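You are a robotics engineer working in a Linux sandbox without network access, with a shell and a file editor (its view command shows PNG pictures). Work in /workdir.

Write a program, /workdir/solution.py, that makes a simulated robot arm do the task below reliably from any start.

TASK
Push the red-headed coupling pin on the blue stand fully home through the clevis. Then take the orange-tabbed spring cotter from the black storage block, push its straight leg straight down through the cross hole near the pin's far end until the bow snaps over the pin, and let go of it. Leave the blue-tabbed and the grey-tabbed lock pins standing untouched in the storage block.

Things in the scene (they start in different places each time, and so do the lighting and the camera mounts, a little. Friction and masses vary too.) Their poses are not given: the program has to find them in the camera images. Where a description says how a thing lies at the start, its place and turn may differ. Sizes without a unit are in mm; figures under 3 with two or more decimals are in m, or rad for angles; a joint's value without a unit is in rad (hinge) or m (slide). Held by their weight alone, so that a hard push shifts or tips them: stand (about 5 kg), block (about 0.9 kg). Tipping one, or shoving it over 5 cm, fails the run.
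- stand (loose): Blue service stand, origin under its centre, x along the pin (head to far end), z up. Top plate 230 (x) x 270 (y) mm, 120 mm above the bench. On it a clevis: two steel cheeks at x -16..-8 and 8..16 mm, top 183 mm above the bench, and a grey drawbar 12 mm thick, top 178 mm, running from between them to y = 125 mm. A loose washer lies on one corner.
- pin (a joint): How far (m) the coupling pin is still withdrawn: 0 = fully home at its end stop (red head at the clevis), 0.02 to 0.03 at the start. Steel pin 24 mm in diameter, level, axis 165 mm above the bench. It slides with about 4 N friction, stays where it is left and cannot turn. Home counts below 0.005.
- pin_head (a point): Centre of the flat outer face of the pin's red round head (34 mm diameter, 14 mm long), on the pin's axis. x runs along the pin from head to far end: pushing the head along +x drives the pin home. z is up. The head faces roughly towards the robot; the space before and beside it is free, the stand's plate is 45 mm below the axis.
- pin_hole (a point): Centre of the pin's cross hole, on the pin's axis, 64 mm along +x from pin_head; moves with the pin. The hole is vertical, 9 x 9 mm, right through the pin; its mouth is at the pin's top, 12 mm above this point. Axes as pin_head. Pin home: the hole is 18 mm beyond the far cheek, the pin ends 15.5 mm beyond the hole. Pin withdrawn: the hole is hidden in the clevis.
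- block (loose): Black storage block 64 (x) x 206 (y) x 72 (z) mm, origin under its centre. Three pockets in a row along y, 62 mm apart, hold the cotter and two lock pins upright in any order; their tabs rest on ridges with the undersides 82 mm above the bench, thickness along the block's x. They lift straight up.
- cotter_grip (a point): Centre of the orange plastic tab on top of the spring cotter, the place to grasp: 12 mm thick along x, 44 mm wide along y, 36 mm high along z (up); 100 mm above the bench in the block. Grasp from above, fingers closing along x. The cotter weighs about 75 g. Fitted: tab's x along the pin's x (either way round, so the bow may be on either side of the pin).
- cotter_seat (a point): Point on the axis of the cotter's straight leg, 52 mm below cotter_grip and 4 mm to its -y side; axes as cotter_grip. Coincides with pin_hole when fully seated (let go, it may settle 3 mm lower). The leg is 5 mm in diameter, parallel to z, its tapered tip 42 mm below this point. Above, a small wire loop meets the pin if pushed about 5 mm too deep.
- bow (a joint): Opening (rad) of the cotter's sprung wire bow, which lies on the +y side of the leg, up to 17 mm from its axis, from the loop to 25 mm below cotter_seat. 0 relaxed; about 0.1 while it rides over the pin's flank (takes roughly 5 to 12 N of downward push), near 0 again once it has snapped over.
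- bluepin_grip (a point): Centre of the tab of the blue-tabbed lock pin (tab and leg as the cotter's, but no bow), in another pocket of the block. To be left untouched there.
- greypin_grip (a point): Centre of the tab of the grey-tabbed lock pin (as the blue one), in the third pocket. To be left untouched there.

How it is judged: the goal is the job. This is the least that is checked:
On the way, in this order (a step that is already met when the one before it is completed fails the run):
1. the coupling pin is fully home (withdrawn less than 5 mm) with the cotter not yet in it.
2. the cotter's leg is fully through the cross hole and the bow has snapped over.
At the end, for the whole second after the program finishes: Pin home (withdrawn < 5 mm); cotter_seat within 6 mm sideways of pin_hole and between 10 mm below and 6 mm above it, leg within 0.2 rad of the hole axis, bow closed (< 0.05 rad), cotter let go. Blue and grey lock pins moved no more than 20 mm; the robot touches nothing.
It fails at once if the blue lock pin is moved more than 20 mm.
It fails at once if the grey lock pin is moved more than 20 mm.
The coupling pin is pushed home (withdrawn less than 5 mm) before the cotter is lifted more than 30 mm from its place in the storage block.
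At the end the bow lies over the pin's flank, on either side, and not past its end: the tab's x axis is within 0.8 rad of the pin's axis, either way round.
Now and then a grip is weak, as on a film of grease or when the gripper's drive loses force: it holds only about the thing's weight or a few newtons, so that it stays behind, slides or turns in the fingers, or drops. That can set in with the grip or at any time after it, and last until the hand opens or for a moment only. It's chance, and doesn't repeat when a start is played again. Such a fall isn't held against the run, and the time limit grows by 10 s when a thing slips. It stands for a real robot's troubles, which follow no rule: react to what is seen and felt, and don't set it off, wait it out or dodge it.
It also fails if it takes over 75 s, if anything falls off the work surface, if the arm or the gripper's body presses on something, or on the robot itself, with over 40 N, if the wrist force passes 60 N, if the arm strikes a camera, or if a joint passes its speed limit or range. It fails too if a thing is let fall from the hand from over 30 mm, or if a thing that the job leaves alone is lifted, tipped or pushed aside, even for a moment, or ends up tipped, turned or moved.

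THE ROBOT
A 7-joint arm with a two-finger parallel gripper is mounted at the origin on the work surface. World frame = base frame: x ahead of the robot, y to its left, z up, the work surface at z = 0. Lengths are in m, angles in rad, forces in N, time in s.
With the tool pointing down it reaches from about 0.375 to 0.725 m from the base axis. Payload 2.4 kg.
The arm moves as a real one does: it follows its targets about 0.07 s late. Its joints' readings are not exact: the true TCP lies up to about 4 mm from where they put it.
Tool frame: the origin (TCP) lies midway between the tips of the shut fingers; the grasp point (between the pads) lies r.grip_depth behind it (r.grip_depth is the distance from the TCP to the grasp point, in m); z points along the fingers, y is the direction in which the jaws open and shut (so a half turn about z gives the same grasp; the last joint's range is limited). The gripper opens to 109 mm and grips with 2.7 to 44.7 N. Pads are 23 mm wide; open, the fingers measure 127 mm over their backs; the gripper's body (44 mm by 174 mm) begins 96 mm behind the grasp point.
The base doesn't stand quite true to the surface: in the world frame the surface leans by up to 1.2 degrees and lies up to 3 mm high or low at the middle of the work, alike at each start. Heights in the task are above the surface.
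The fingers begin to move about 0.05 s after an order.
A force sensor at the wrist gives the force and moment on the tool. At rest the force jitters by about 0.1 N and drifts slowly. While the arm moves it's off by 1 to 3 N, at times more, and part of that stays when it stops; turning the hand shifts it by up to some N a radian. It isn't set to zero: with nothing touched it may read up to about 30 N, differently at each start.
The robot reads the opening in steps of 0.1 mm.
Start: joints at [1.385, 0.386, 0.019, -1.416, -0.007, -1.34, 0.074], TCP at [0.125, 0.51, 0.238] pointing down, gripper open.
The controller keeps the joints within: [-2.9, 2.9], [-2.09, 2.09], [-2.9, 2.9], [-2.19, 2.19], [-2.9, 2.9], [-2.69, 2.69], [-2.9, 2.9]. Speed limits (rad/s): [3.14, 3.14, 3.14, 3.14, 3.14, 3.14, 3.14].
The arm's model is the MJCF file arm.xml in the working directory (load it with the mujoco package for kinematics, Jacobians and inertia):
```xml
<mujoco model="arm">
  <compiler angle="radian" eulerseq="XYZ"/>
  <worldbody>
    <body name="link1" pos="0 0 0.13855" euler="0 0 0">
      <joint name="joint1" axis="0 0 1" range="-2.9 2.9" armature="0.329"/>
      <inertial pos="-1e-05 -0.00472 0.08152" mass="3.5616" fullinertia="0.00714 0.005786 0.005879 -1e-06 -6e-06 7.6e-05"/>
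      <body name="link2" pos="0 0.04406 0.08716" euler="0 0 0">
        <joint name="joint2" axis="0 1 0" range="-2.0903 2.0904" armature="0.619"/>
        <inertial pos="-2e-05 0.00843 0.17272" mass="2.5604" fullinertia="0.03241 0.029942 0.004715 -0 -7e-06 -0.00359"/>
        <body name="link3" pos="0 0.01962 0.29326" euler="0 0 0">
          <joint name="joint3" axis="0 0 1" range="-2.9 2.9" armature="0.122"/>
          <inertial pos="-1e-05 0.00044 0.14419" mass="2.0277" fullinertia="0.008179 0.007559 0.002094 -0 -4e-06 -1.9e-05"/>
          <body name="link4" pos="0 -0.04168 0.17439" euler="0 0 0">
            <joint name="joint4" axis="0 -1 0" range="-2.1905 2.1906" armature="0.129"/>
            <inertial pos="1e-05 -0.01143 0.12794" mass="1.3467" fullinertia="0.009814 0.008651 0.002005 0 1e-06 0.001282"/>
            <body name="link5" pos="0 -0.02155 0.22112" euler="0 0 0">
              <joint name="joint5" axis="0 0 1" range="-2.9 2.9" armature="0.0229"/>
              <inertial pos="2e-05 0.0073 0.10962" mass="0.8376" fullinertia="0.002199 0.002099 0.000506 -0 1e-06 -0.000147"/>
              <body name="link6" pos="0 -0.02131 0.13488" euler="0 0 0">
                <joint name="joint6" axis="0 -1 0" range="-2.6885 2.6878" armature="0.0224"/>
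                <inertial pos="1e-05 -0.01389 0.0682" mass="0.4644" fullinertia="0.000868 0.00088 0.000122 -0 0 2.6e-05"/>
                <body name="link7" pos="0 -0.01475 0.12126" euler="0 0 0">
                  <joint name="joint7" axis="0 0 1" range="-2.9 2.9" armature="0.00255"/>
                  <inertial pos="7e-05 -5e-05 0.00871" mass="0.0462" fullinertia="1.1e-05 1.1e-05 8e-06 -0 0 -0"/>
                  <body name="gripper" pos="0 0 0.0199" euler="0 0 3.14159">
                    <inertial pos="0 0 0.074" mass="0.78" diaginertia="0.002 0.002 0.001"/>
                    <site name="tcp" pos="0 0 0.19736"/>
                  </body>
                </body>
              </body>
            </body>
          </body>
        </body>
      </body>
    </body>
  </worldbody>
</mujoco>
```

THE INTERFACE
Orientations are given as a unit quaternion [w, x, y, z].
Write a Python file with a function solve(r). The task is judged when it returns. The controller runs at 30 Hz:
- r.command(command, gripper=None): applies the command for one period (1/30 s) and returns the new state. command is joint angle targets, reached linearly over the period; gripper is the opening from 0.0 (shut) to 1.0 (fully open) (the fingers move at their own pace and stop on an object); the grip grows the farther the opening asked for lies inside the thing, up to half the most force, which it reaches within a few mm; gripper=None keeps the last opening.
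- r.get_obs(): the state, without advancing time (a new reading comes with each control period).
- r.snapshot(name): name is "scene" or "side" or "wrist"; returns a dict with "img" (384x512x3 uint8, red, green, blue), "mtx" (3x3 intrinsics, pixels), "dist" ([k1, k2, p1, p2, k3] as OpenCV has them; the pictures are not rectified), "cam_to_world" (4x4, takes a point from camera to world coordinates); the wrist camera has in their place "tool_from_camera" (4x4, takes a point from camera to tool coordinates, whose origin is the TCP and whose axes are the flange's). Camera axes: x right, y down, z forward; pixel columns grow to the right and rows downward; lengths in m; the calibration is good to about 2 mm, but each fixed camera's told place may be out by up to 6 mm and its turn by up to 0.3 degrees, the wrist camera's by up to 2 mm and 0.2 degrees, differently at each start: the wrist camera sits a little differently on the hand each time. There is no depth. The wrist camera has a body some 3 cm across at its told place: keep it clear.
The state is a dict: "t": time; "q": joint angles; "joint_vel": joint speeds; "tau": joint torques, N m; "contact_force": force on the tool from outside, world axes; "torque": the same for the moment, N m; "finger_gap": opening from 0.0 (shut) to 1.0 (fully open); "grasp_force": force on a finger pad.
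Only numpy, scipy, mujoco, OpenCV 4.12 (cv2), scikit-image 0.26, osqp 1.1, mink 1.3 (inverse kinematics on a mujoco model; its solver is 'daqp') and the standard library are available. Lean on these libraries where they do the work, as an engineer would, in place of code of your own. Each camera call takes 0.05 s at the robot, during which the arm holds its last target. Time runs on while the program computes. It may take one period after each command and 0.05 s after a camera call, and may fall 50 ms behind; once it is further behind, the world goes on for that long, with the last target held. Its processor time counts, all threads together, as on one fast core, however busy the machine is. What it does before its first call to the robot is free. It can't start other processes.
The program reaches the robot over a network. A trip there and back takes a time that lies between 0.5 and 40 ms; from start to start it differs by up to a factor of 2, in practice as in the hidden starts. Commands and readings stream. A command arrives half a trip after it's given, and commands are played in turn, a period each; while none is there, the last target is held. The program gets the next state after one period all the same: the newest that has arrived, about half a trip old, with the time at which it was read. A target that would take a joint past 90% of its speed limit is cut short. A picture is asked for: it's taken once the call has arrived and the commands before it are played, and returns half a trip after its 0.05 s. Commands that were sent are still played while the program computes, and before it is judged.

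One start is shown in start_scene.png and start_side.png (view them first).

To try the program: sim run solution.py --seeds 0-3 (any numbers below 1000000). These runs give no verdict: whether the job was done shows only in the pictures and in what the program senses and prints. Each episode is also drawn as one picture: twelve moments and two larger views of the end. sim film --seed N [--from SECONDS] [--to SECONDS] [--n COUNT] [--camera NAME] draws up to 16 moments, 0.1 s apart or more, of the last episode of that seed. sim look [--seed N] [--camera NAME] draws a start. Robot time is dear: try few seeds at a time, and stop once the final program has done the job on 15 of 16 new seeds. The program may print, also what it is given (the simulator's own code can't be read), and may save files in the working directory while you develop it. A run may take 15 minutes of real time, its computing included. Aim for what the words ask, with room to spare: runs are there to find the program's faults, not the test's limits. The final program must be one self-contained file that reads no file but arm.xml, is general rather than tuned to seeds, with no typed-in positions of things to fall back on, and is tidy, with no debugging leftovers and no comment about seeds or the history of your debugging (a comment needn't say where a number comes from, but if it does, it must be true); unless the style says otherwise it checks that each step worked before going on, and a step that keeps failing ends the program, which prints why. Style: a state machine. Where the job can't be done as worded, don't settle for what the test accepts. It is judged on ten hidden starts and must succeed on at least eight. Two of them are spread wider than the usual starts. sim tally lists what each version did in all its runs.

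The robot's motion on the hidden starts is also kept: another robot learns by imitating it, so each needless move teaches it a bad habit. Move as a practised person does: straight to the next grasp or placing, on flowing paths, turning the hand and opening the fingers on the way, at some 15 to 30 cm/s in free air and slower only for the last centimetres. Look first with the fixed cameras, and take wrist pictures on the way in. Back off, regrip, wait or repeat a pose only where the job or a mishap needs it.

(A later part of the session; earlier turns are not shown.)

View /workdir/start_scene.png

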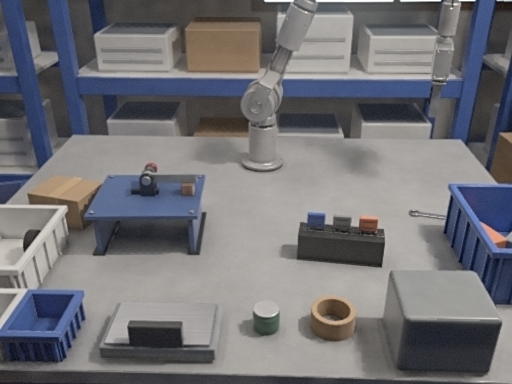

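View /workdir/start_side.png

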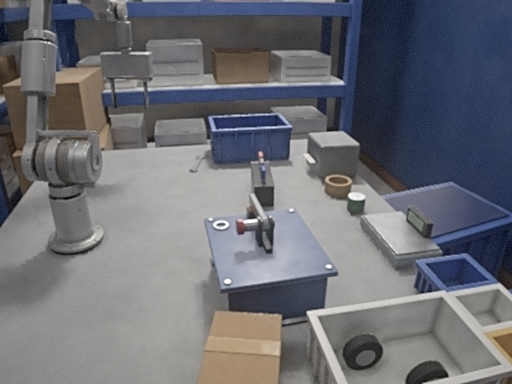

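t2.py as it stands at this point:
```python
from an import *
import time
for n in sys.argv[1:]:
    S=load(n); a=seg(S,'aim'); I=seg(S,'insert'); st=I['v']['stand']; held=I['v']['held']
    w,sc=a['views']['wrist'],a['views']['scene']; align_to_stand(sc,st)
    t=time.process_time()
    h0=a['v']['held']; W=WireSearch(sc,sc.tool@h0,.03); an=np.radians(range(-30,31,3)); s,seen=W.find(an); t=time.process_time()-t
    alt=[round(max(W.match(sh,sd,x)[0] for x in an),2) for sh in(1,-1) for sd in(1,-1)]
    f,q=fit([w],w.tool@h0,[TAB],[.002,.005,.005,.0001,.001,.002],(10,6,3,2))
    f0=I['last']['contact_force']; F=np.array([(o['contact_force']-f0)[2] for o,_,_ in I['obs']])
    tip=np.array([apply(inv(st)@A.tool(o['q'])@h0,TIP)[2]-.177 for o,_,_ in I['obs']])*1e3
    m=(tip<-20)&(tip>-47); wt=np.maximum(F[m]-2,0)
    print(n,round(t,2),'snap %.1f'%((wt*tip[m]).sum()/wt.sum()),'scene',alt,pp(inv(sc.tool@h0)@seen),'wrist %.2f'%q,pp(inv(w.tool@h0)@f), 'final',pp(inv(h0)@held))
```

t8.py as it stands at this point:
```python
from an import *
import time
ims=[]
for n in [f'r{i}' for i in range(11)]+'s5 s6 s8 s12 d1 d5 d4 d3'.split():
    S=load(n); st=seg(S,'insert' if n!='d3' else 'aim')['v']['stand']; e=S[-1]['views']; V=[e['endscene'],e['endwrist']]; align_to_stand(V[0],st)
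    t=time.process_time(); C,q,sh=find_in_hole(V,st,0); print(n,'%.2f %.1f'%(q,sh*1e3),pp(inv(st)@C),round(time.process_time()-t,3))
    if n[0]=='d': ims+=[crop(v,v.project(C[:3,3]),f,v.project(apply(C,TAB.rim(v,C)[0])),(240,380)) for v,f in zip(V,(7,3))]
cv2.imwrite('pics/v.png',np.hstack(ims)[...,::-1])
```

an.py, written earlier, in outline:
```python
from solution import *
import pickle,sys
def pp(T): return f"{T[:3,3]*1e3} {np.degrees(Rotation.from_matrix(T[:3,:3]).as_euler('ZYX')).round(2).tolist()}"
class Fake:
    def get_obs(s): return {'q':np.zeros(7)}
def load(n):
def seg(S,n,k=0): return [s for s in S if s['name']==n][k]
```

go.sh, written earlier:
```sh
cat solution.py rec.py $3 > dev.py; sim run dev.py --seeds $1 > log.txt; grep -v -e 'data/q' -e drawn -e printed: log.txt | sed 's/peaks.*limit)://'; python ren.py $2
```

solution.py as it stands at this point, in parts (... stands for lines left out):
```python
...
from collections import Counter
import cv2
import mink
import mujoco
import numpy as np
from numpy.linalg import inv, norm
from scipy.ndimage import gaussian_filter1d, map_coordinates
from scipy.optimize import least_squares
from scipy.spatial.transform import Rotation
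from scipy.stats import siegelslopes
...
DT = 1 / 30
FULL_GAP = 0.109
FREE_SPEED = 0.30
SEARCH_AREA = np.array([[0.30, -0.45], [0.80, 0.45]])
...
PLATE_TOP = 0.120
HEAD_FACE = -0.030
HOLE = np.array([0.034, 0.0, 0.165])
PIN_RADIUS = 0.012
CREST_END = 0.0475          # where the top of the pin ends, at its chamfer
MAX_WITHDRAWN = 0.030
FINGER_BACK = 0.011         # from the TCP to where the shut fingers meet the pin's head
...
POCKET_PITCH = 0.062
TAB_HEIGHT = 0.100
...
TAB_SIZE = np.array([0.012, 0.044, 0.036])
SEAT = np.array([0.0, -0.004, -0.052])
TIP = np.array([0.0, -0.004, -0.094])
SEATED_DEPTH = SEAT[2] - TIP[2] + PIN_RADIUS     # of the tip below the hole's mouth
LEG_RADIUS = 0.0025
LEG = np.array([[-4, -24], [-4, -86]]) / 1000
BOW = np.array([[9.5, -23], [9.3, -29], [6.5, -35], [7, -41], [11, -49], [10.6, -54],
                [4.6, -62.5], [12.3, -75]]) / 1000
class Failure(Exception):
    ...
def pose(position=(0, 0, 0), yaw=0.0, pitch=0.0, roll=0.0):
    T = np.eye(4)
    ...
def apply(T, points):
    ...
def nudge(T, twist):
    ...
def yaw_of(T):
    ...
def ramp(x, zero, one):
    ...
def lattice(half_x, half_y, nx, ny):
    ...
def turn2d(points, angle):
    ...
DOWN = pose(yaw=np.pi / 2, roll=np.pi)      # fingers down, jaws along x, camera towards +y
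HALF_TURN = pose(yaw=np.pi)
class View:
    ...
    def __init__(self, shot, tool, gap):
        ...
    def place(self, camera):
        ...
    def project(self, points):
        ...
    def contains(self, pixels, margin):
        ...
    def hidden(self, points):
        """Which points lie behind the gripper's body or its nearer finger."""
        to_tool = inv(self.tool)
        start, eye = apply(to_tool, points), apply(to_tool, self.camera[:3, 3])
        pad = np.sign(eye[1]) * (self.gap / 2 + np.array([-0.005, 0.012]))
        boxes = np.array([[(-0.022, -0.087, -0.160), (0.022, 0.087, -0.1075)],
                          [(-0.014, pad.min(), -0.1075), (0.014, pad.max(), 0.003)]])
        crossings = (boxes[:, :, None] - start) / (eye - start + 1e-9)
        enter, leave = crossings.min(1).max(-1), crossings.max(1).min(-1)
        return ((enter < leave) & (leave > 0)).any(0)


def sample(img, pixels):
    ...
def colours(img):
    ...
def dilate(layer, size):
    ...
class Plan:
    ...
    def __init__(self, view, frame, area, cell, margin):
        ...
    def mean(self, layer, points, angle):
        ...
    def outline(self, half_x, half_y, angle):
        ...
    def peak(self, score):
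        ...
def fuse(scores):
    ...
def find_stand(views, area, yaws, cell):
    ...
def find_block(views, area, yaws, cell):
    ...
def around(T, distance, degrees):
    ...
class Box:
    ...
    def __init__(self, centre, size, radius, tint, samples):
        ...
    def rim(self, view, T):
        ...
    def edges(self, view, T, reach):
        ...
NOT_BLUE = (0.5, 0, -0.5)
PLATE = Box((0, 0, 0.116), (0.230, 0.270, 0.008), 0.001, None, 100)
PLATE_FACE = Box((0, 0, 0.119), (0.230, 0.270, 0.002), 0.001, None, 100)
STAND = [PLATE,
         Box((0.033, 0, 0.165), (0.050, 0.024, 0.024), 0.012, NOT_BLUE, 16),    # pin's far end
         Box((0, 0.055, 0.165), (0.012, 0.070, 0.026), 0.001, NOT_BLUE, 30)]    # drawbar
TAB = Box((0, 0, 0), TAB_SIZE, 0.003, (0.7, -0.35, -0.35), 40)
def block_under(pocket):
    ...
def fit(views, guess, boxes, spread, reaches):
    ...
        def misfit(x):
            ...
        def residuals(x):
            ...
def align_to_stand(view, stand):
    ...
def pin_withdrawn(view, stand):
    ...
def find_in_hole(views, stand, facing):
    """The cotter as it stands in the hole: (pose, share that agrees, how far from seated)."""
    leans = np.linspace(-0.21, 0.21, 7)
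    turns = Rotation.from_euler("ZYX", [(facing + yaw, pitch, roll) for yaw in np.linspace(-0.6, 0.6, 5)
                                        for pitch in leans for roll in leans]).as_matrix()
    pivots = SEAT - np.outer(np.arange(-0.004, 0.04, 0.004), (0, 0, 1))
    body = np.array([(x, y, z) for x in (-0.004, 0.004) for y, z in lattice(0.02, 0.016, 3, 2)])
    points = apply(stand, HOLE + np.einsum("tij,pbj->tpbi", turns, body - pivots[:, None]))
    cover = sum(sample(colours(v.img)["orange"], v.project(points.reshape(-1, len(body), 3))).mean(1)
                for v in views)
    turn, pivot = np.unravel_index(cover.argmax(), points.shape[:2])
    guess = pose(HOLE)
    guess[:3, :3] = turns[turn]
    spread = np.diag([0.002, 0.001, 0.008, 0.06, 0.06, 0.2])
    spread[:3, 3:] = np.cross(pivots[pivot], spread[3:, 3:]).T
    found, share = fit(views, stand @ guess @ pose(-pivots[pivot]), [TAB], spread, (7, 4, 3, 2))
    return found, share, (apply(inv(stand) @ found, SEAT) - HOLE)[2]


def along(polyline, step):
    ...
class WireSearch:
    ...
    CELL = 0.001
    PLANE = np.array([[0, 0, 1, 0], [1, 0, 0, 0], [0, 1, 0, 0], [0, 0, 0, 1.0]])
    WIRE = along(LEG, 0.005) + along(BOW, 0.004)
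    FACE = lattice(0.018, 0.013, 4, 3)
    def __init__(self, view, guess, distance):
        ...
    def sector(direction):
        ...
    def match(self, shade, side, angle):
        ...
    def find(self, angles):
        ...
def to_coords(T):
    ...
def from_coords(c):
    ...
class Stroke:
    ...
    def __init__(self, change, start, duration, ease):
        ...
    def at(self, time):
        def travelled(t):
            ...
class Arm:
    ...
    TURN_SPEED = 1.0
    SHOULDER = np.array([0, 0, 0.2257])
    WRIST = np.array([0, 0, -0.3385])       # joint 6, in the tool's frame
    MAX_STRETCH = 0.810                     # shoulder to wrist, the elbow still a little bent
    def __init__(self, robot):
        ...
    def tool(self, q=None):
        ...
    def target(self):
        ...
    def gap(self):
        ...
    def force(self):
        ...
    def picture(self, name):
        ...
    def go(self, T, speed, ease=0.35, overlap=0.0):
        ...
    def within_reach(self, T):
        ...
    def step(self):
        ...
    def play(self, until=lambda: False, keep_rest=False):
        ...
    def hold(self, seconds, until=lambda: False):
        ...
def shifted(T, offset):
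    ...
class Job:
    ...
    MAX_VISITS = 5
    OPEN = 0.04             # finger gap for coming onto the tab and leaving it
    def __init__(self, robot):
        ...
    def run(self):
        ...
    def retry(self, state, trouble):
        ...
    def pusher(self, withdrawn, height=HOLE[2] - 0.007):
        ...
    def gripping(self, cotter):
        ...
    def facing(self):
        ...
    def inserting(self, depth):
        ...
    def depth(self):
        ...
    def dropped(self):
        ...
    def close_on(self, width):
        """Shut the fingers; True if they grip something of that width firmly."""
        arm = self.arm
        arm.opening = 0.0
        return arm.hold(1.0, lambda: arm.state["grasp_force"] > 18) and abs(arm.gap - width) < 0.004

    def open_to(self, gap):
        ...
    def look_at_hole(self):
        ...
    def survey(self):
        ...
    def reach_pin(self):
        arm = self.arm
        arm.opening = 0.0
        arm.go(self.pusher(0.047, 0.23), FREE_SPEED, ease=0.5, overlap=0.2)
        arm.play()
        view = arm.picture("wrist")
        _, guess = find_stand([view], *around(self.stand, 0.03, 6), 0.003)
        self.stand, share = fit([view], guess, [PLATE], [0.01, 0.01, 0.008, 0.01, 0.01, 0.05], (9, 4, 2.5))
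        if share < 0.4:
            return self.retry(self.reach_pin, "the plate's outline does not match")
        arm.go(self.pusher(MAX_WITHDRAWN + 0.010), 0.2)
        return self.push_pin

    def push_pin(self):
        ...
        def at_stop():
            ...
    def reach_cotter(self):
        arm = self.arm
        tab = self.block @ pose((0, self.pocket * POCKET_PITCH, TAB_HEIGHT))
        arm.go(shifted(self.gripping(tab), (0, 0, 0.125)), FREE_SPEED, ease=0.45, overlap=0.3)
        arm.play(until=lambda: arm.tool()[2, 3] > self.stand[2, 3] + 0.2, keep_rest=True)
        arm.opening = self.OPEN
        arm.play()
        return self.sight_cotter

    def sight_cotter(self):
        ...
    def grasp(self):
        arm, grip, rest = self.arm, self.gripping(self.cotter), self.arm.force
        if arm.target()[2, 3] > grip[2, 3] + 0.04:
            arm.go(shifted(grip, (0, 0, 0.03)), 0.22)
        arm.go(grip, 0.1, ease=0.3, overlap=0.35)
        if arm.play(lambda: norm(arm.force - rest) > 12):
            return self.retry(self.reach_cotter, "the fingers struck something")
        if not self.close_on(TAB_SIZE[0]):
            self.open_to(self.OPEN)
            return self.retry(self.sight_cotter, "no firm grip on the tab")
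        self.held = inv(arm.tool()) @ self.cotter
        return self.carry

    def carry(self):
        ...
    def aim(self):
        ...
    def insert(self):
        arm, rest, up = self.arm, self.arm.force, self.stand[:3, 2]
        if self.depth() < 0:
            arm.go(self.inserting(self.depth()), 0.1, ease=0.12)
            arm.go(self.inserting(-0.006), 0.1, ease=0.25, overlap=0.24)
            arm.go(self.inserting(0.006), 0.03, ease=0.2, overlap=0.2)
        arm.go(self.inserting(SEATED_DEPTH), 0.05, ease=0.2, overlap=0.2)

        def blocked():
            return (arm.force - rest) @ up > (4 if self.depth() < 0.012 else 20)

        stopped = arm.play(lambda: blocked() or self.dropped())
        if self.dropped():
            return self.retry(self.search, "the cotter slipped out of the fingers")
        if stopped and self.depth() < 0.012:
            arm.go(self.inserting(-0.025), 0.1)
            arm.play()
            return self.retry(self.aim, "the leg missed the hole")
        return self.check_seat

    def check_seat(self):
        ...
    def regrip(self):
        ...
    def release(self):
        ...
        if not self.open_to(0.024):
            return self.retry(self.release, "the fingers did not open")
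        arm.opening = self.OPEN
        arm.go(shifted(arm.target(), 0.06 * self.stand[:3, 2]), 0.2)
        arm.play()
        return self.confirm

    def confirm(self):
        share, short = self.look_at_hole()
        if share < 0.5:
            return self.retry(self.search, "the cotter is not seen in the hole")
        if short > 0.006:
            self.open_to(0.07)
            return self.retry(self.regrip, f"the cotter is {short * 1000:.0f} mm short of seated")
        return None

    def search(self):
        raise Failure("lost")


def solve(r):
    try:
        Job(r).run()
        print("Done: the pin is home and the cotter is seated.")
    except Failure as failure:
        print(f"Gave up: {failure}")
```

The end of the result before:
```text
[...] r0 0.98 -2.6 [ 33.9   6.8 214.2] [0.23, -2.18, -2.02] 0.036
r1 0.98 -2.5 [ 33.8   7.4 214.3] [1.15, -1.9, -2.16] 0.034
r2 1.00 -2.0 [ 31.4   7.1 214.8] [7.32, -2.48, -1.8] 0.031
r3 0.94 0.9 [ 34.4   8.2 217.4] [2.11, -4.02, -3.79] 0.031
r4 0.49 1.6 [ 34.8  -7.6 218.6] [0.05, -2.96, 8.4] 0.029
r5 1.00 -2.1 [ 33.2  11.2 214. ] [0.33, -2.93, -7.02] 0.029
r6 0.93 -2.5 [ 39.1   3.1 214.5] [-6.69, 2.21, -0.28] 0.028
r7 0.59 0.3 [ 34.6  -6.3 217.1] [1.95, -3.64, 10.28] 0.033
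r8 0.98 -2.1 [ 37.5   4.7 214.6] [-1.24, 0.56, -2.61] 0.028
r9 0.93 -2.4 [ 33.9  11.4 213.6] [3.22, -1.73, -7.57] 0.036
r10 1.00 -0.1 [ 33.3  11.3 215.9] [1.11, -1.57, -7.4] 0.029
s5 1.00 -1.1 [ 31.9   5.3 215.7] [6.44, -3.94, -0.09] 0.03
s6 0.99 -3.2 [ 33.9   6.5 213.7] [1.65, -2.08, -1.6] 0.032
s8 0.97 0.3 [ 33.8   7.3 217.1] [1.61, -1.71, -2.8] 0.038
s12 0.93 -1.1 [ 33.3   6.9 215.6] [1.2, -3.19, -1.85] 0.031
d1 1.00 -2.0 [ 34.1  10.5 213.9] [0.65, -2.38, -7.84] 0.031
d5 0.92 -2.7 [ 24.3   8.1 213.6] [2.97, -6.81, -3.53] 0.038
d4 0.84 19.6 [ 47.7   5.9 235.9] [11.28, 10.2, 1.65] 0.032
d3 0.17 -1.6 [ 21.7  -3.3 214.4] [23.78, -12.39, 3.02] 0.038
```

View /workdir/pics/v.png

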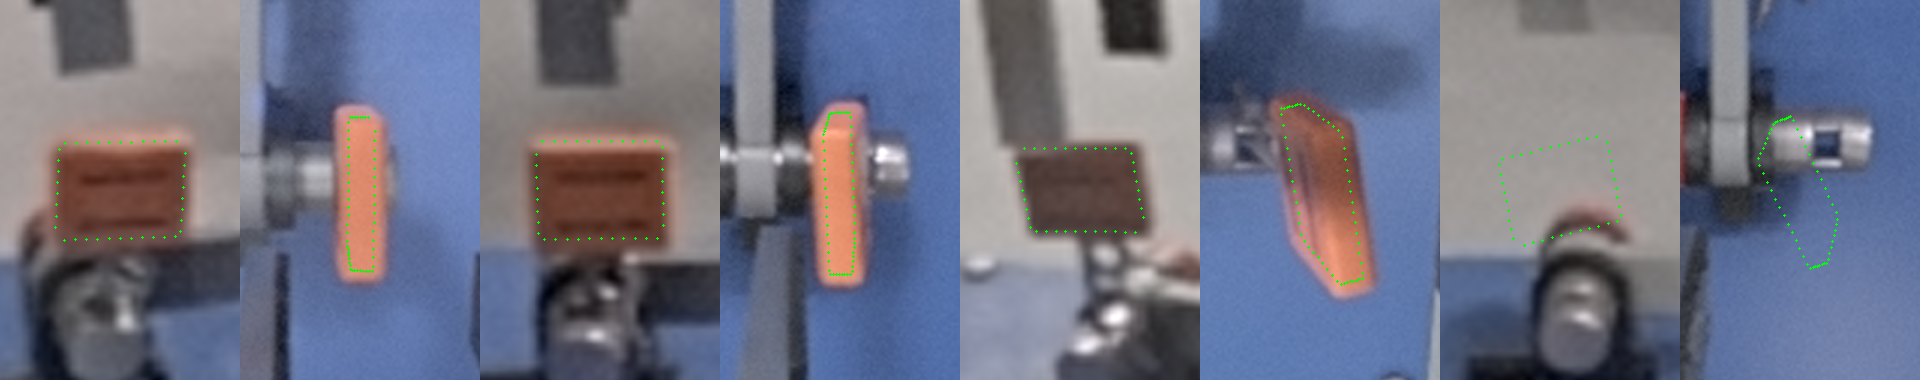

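```bash
cd /workdir; python - <<'E'
s=open('solution.py').read()
def sub(a,b,new):
    global s
    i=s.index(a); j=s.index(b,i); s=s[:i]+new+s[j:]
def rep(a,b):
    global s
    assert a in s,a
    s=s.replace(a,b)
sub("        pad = np.sign(eye[1])","        crossings =",'''        pad, inner, back = np.sign(eye[1]) * (self.gap / 2 + np.array([-0.004, 0.003, 0.012]))
        boxes = np.array([[(-0.022, -0.087, -0.160), (0.022, 0.087, -0.1075)],
                          [(-0.013, inner, -0.1075), (0.013, back, 0.002)],
                          [(-0.014, pad, -0.040), (0.014, back, 0.003)]])
''')
rep('''            "dark":''','''            "warm": ramp(warmth, 0.05, 0.2),
            "dark":''')
rep('colours(v.img)["orange"]','colours(v.img)["warm"]')
rep('''    guess = pose(HOLE)
''','''    guess = pose(HOLE)
''')
rep("self.inserting(SEATED_DEPTH)","self.inserting(SEATED_DEPTH + 0.0015)")
rep('''            return (arm.force - rest) @ up > (4 if self.depth() < 0.012 else 20)
''','''            on_bow = 0.012 < self.depth() < SEATED_DEPTH - 0.003
            return (arm.force - rest) @ up > (20 if on_bow else 4)
''')
sub("    def confirm(self)","def solve",'''    def confirm(self):
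        share, short = self.look_at_hole()
        if share < 0.5:
            return self.retry(self.search, "the cotter is not seen in the hole")
        leg = apply(inv(self.stand) @ self.cotter, (0, SEAT[1], 0)) - HOLE
        lean = np.arctan2(norm(leg[:2]), leg[2])
        if short > 0.006 or lean > 0.19:
            self.open_to(0.07)
            return self.retry(self.regrip, f"the cotter is {short * 1000:.0f} mm short, leaning {lean:.2f} rad")
        return None

    def search(self):
        raise Failure("lost")


''')
open('solution.py','w').write(s)
E
python t2.py s5 s6 s8 s12 r3 r4 r7| cut -c1-200; python t8.py
```

```text
s5 0.06 snap -35.3 scene [0.72, 0.48, 0.44, 0.42] [ 0.   1.5 -3. ] [-0.0, 0.0, -0.56] wrist 1.00 [ 0.6  0.1 -1.3] [-0.02, -0.0, 0.0] final [ 0.5  0.4 -0.7] [-0.03, -0.02, -0.88]
s6 0.06 snap -34.7 scene [0.76, 0.57, 0.51, 0.43] [-0.  -0.9 -4. ] [0.0, 0.0, -0.0] wrist 1.00 [ 0.3 -1.6 -2.7] [-0.02, 0.0, 0.0] final [ 0.3 -1.4 -2.4] [-0.02, 0.01, -0.66]
s8 0.06 snap -33.9 scene [0.78, 0.56, 0.52, 0.44] [-0.   1.4  0. ] [-0.0, 0.0, -0.77] wrist 0.85 [-0.7 -0.8 -2.5] [-0.01, -0.0, 0.0] final [-0.8 -0.4 -1.7] [-0.01, -0.0, -0.81]
s12 0.06 snap -27.6 scene [0.67, 0.5, 0.45, 0.37] [ 0.   0.9 -9. ] [0.0, 0.0, -0.97] wrist 0.88 [-1.2  1.7 -1.4] [0.01, 0.0, 0.0] final [-0.  -0.4 -8.6] [0.01, -0.01, -0.95]
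r3 0.05 snap -37.8 scene [0.69, 0.5, 0.45, 0.41] [0.  3.1 4. ] [0.0, 0.0, 0.0] wrist 0.97 [0.3 0.2 1.5] [-0.01, 0.0, 0.0] final [-0.1  0.6  2.8] [-0.03, -0.0, 1.51]
r4 0.06 snap -34.5 scene [0.75, 0.59, 0.49, 0.45] [ 0.   1.9 -2. ] [0.0, 0.0, -1.05] wrist 0.90 [-0.3  0.1  0.9] [-0.04, -0.01, 0.0] final [-0.9  1.2  1.3] [-0.05, -0.01, -1.03]
r7 0.06 snap -36.1 scene [0.67, 0.47, 0.42, 0.37] [0.  0.6 1. ] [0.0, 0.0, -0.18] wrist 0.90 [-0.1 -0.4 -1.8] [-0.02, -0.0, 0.0] final [-0.3 -0.4 -1.2] [-0.02, -0.01, 0.18]
r0 1.00 -2.3 [ 33.8   6.9 214.4] [0.35, -2.26, -3.06] 0.031
r1 1.00 -2.3 [ 33.8   7.5 214.3] [1.27, -1.88, -3.34] 0.025
r2 0.98 -2.2 [ 30.7   6.9 214.6] [6.85, 0.31, -2.45] 0.026
r3 0.94 1.0 [ 34.4   8.3 217.4] [2.15, -3.97, -4.32] 0.032
r4 0.92 2.0 [ 34.5   8.5 218.4] [1.09, -1.75, -5.14] 0.026
r5 1.00 -1.9 [ 33.2  11.2 214.1] [0.34, -3.02, -7.42] 0.025
r6 0.93 -2.7 [ 39.    3.  214.4] [-6.55, 2.19, 1.02] 0.027
r7 0.97 0.8 [ 33.6   9.  217.2] [4.11, -2.27, -4.89] 0.027
r8 0.97 -2.5 [ 37.5   4.5 214.5] [-1.11, 0.56, -0.63] 0.025
r9 0.96 -2.2 [ 33.9  11.5 213.6] [3.25, -2.03, -8.3] 0.025
r10 1.00 0.1 [ 33.3  11.4 216.1] [1.18, -1.56, -7.71] 0.027
s5 1.00 -1.4 [ 31.2   5.2 215.6] [6.04, -1.88, -0.22] 0.027
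s6 0.99 -3.1 [ 33.9   6.5 213.7] [1.64, -2.15, -1.99] 0.026
s8 0.97 0.4 [ 33.8   7.3 217.1] [1.6, -1.77, -3.0] 0.026
s12 0.94 -1.1 [ 33.3   6.9 215.6] [1.27, -3.18, -2.28] 0.028
d1 1.00 -1.9 [ 34.1  10.5 213.9] [0.63, -2.44, -8.14] 0.026
d5 0.93 -2.7 [ 24.2   8.  213.5] [3.2, -6.24, -4.3] 0.027
d4 0.84 19.6 [ 47.7   5.9 235.9] [11.22, 10.04, 1.37] 0.026
d3 0.26 5.7 [ 27.9   0.6 222.5] [-27.21, -5.6, 6.36] 0.027
```

```bash
cd /workdir; python - <<'E'
s=open('solution.py').read()
s=s.replace('''    def search(self):
        raise Failure("lost")
''','''    def search(self):
        """A cotter lost over the hole may have fallen into it."""
        self.open_to(0.07)
        self.arm.hold(0.3)
        share, short = self.look_at_hole()
        if share < 0.6:
            raise Failure("the cotter has fallen and stands neither in its pocket nor in the hole")
        return self.regrip if short > 0.006 else self.release
''')
s=s.replace('''        arm.play()
        if not self.close_on(TAB_SIZE[0]):
            return self.retry(self.search''','''        if arm.play(lambda: norm(arm.force - rest) > 12):
            arm.go(shifted(arm.target(), (0, 0, 0.03)), 0.1)
            arm.play()
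            return self.retry(self.search, "the fingers struck something")
        if not self.close_on(TAB_SIZE[0]):
            return self.retry(self.search''').replace('''        arm = self.arm
        _, y, z =''','''        arm, rest = self.arm, self.arm.force
        _, y, z =''')
open('solution.py','w').write(s)
E
sh go.sh 20-27 v | grep -v survey@; python an.py v2{0..3} >/dev/null; cp pics/v.png pics/v1.png; python an.py v2{4..7} > /dev/null; python t2.py v2{0..7}
```

View /workdir/pics/v1.png

View /workdir/pics/v.png

```text
seed 20: ran (16.09 s, 0.27 s of it while the program computed)
   {'wrist_N': 11.78, 'joint_speed': 0.23}
      withdrawn -0.5
      in hole: share 0.85 short -1.8 [-1.2  0.4  0.7]
      in hole: share 1.00 short -2.9 [ 0.2 -1.1 -0.7]
    Done: the pin is home and the cotter is seated.
seed 21: ran (15.22 s, 0.33 s of it while the program computed)
   {'wrist_N': 13.85, 'joint_speed': 0.29}
      withdrawn -1.0
      in hole: share 1.00 short 1.1 [-1.7  0.6 -2.3]
      in hole: share 1.00 short -1.6 [ 8.7 -2.4 -6. ]
    Done: the pin is home and the cotter is seated.
seed 22: ran (17.02 s, 0.28 s of it while the program computed)
   {'wrist_N': 10.14, 'joint_speed': 0.32}
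      withdrawn -4.0
      in hole: share 0.93 short -0.7 [-0.7  0.1  0.5]
      in hole: share 1.00 short 0.6 [10.  -0.8 -4.2]
    Done: the pin is home and the cotter is seated.
seed 23: ran (14.23 s, 0.28 s of it while the program computed)
   {'wrist_N': 11.0, 'joint_speed': 0.27}
      withdrawn -1.5
      in hole: share 1.00 short -0.2 [-0.8  0.4 -0.3]
      in hole: share 1.00 short -0.3 [ 4.1 -2.  -3.4]
    Done: the pin is home and the cotter is seated.
seed 24: ran (16.1 s, 0.33 s of it while the program computed)
   {'wrist_N': 12.67, 'joint_speed': 0.25}
      withdrawn -0.5
      in hole: share 0.92 short 2.7 [-0.6  0.  -2.5]
      in hole: share 1.00 short -1.5 [ 2.9 -2.5 -8. ]
    Done: the pin is home and the cotter is seated.
seed 25: ran (19.04 s, 0.16 s of it while the program computed)
   {'wrist_N': 13.34, 'joint_speed': 0.22}
      withdrawn 19.5
    4.6 s: the pin is still withdrawn 19 mm; next: reach_pin
      withdrawn 19.5
    7.9 s: the pin is still withdrawn 19 mm; next: reach_pin
      withdrawn 19.5
    11.1 s: the pin is still withdrawn 19 mm; next: reach_pin
      withdrawn 19.5
    14.3 s: the pin is still withdrawn 19 mm; next: reach_pin
      withdrawn 19.5
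    17.6 s: the pin is still withdrawn 19 mm; next: reach_pin
    Gave up: reach_pin keeps failing: the pin is still withdrawn 19 mm
seed 26: ran (16.88 s, 0.27 s of it while the program computed)
   {'wrist_N': 12.05, 'joint_speed': 0.23}
      withdrawn -1.5
      in hole: share 0.82 short -1.5 [0.7 0.9 0.8]
      in hole: share 1.00 short -1.7 [ 1.  -2.  -1.2]
    Done: the pin is home and the cotter is seated.
seed 27: ran (15.72 s, 0.65 s of it while the program computed)
   {'wrist_N': 12.98, 'joint_speed': 0.21}
      withdrawn -0.5
    13.2 s: the cotter or the stand is not seen clearly; next: aim
    13.5 s: the cotter or the stand is not seen clearly; next: aim
    13.7 s: the cotter or the stand is not seen clearly; next: aim
    14.0 s: the cotter or the stand is not seen clearly; next: aim
    14.2 s: the cotter or the stand is not seen clearly; next: aim
    Gave up: aim keeps failing: the cotter or the stand is not seen clearly
8 run
v20 0.06 snap -34.7 scene [0.78, 0.63, 0.55, 0.48] [ 0.  -0.3 -3. ] [-0.0, 0.0, -0.67] wrist 1.00 [-0.1 -0.3 -1.7] [-0.01, 0.0, 0.0] final [-0.1 -0.2 -1.5] [-0.01, 0.01, -0.66]
v21 0.06 snap -35.4 scene [0.74, 0.55, 0.51, 0.46] [ 0.  -2.2  0. ] [0.0, 0.0, -0.0] wrist 0.97 [ 0.4 -2.  -2.4] [-0.01, 0.0, 0.0] final [ 0.4 -2.1 -2.4] [-0.01, 0.0, 0.0]
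v22 0.06 snap -35.5 scene [0.62, 0.45, 0.4, 0.35] [ 0.  -0.7  0. ] [0.0, 0.0, -0.33] wrist 1.00 [ 0.8 -0.7 -2.1] [-0.01, 0.0, 0.0] final [ 0.8 -0.6 -2. ] [-0.0, 0.01, -0.32]
v23 0.06 snap -35.5 scene [0.74, 0.53, 0.5, 0.42] [ 0.  -1.7  0. ] [0.0, 0.0, 0.16] wrist 1.00 [ 0.4 -1.8 -2.2] [-0.0, 0.0, 0.0] final [ 0.4 -1.9 -2.2] [-0.0, 0.01, 0.17]
v24 0.06 snap -35.2 scene [0.36, 0.33, 0.29, 0.24] [ 0. -2. -5.] [0.0, 0.0, 1.56] wrist 1.00 [-1.1 -0.2 -2.2] [-0.03, -0.0, 0.0] final [-0.8 -1.  -3.8] [-0.03, -0.0, 1.57]
Traceback (most recent call last):
  File "/workdir/an.py", line 27, in <module>
    S=load(n); a=seg(S,'aim'); I=seg(S,'insert'); st=I['v']['stand']; held=I['v']['held']
                 ~~~^^^^^^^^^
  File "/workdir/an.py", line 19, in seg
    def seg(S,n,k=0): return [s for s in S if s['name']==n][k]
                             ~~~~~~~~~~~~~~~~~~~~~~~~~~~~~~^^^
IndexError: list index out of range
Traceback (most recent call last):
  File "/workdir/t2.py", line 4, in <module>
    S=load(n); a=seg(S,'aim'); I=seg(S,'insert'); st=I['v']['stand']; held=I['v']['held']
                 ~~~^^^^^^^^^
  File "/workdir/an.py", line 19, in seg
    def seg(S,n,k=0): return [s for s in S if s['name']==n][k]
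                             ~~~~~~~~~~~~~~~~~~~~~~~~~~~~~~^^^
IndexError: list index out of range
```

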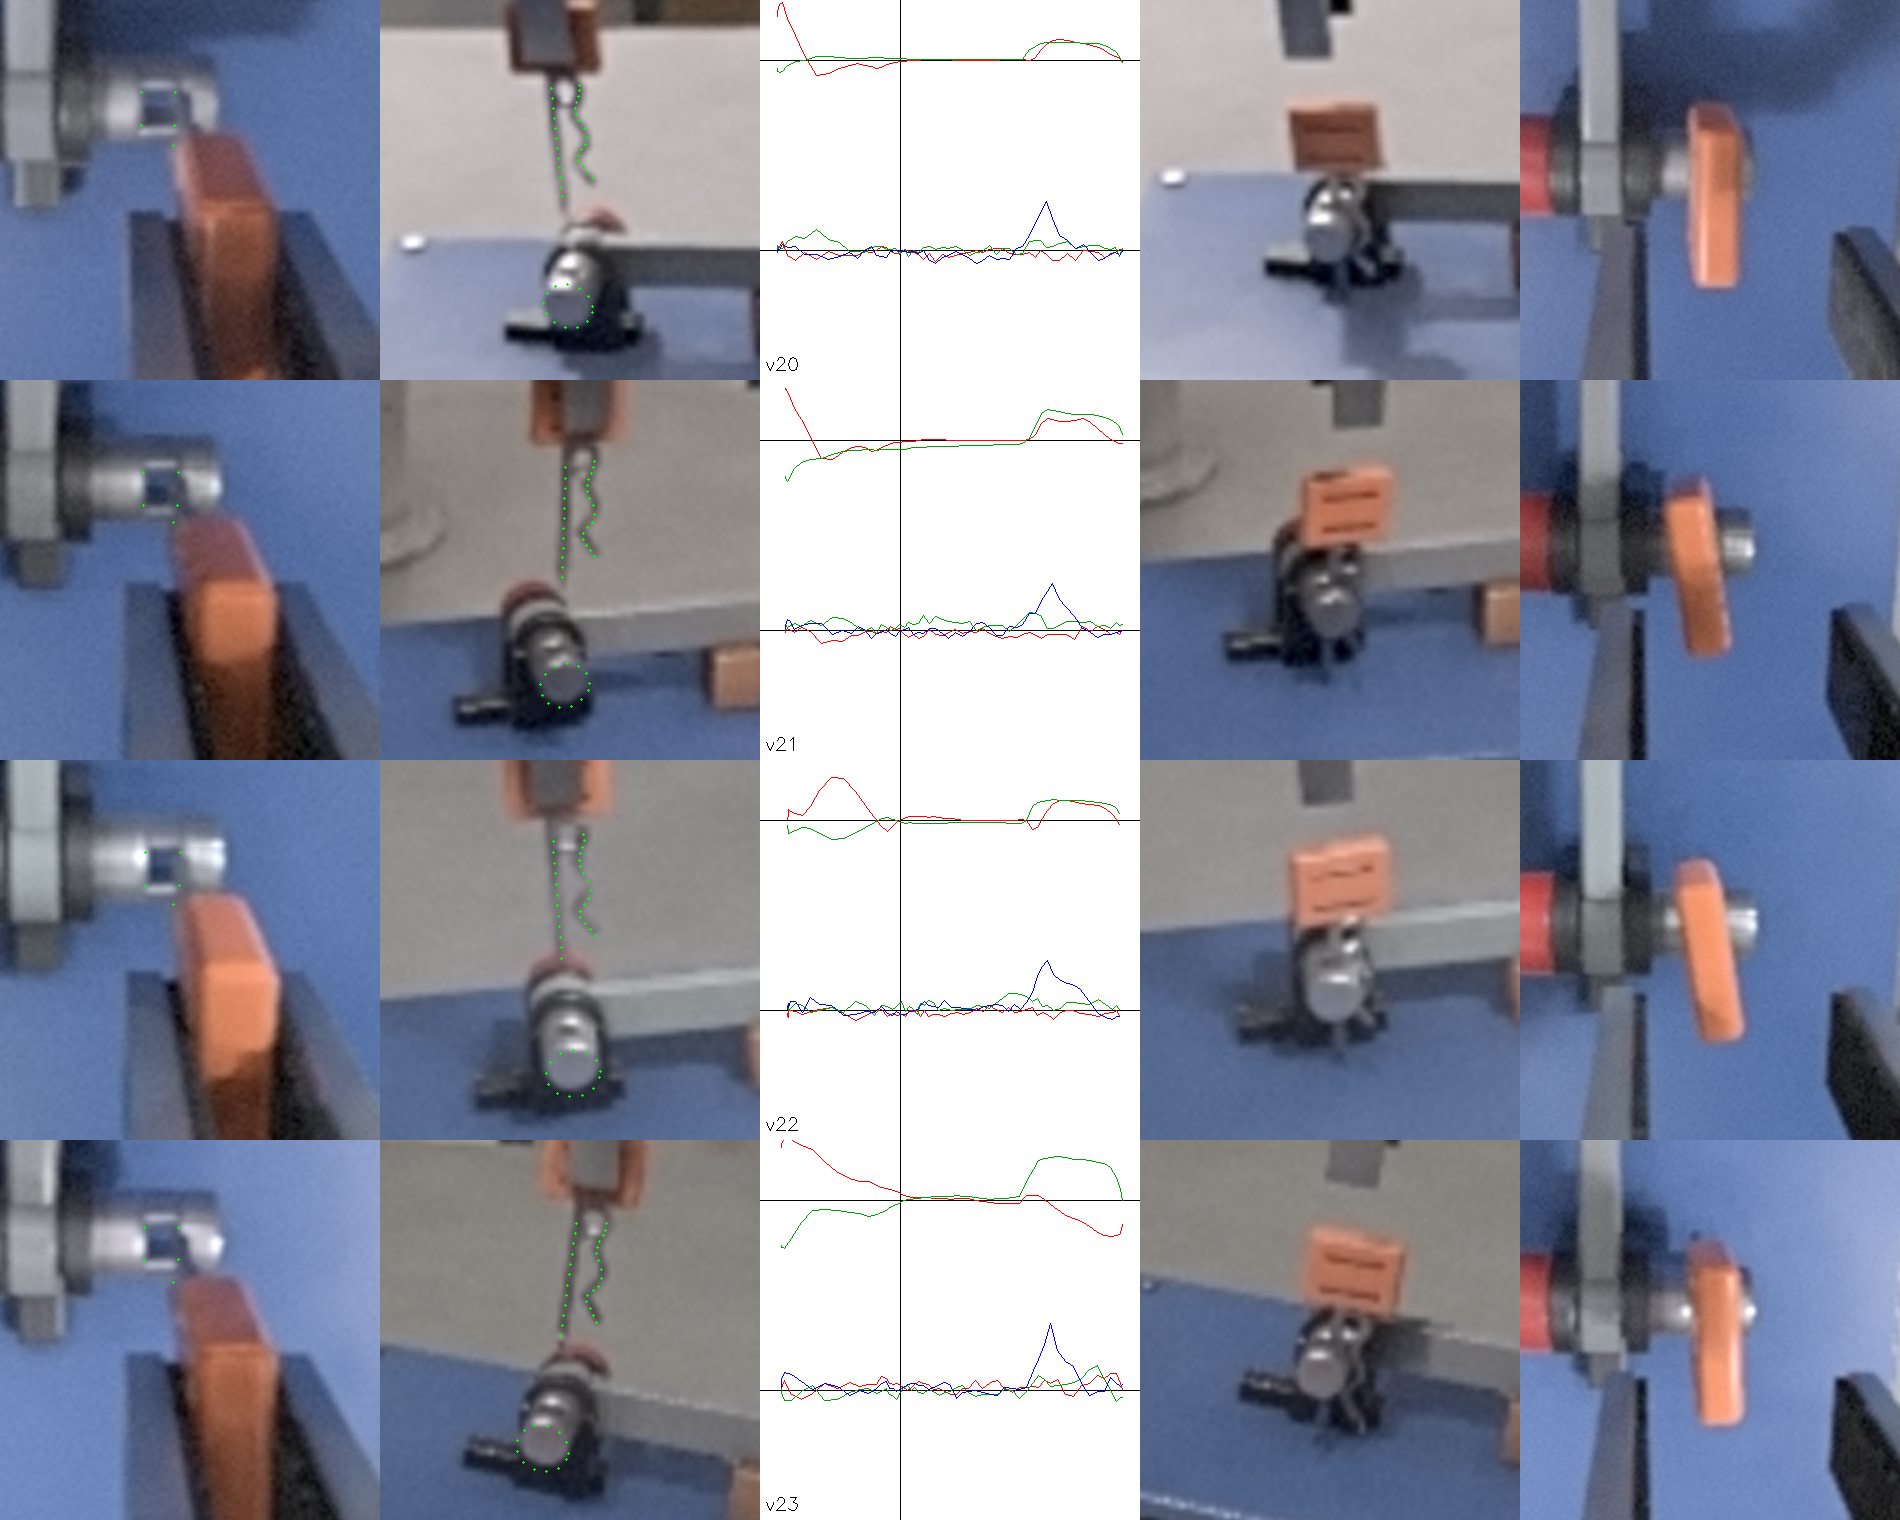

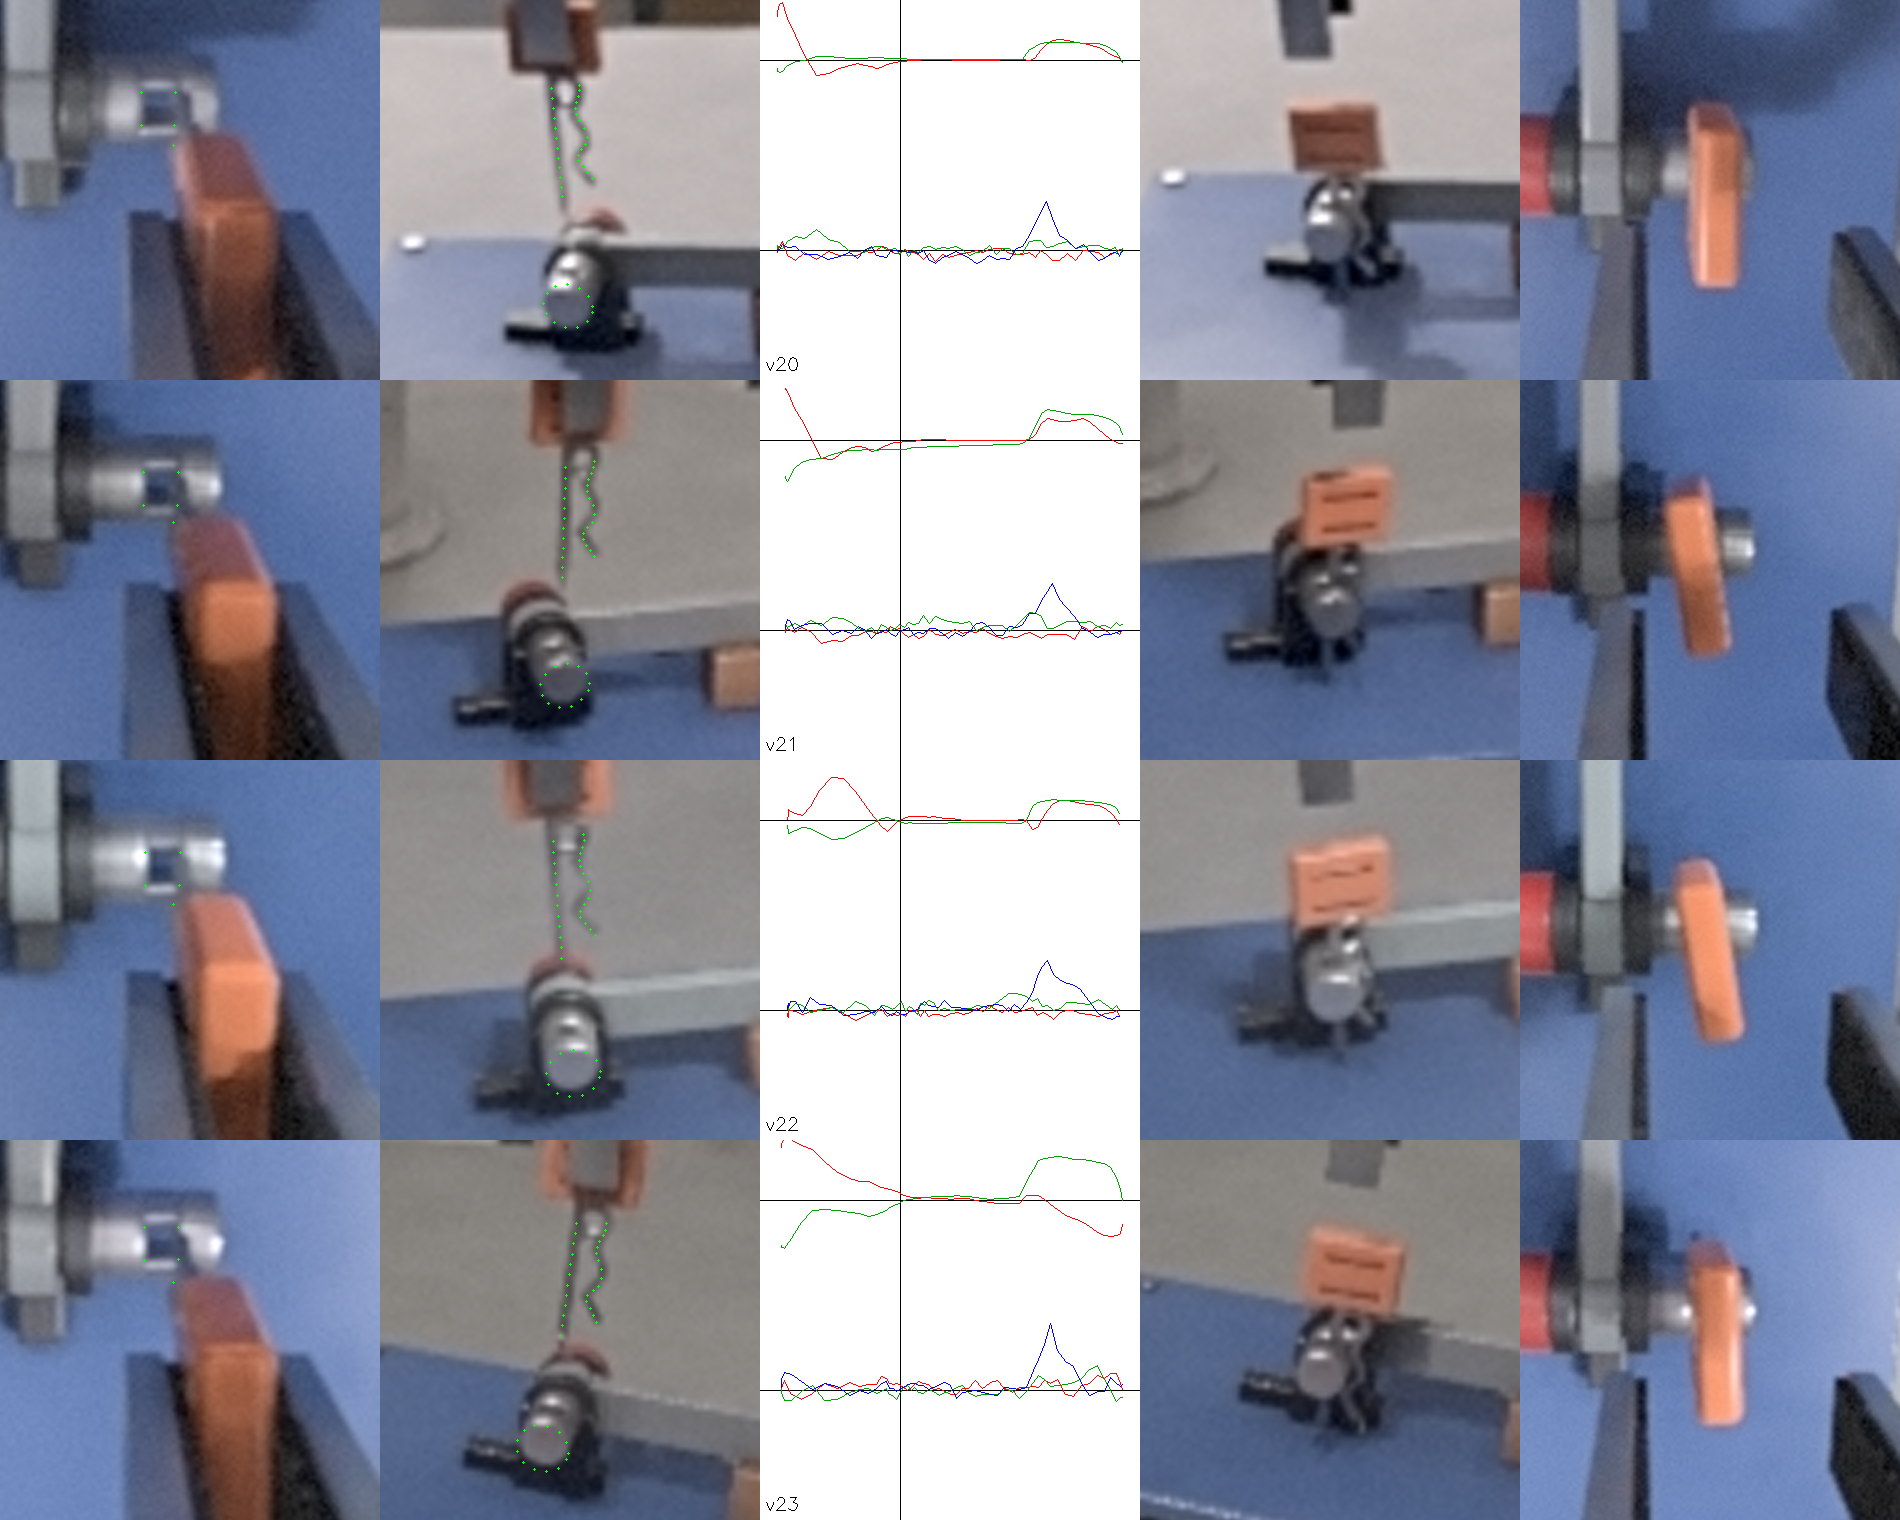

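```bash
cd /workdir; cat > t9.py <<'E'
from an import *
a=[];b=[]
for n in 'v25','v22','v23':
    P=seg(load(n),'push_pin'); v=P['views']['wrist']; a.append(v.img.astype(np.uint8))
for n in 'v24','v27':
    S=load(n); s=seg(S,'aim'); sc,w=s['views']['scene'],s['views']['wrist']; st=s['v']['stand']; h0=s['v']['held']
    st,q=fit([w],st,STAND,[0.005, 0.005, 0.003, 0.005, 0.005, 0.02], (9, 4, 2.5)); align_to_stand(sc,st)
    W=WireSearch(sc,sc.tool@h0,.03); an=np.radians(range(-30,31,3)); print(q,W.find(an)[0],pp(inv(W.guess)@W.find(an)[1]),[round(max(W.match(sh,sd,x)[0] for x in an),2) for sh in(1,-1) for sd in(1,-1)])
    b.append(np.hstack([crop(sc,sc.project(apply(W.guess,[0,0,-.05])),6,size=(512,512)),crop(w,w.project(apply(W.guess,[0,0,-.05])),3,size=(256,512))]))
cv2.imwrite('pics/v.png',np.vstack([np.hstack(a),np.hstack(b)])[...,::-1])
E
python t9.py
```

View /workdir/pics/v.png

```text
0.7484662576687117 0.36134448647499084 [ 0. -2. -5.] [0.0, 0.0, 1.56] [0.36, 0.33, 0.29, 0.24]
0.7469135802469136 0.2797189950942993 [  0.    5.9 -24. ] [180.0, 0.0, 0.39] [0.27, 0.28, 0.2, 0.19]
```

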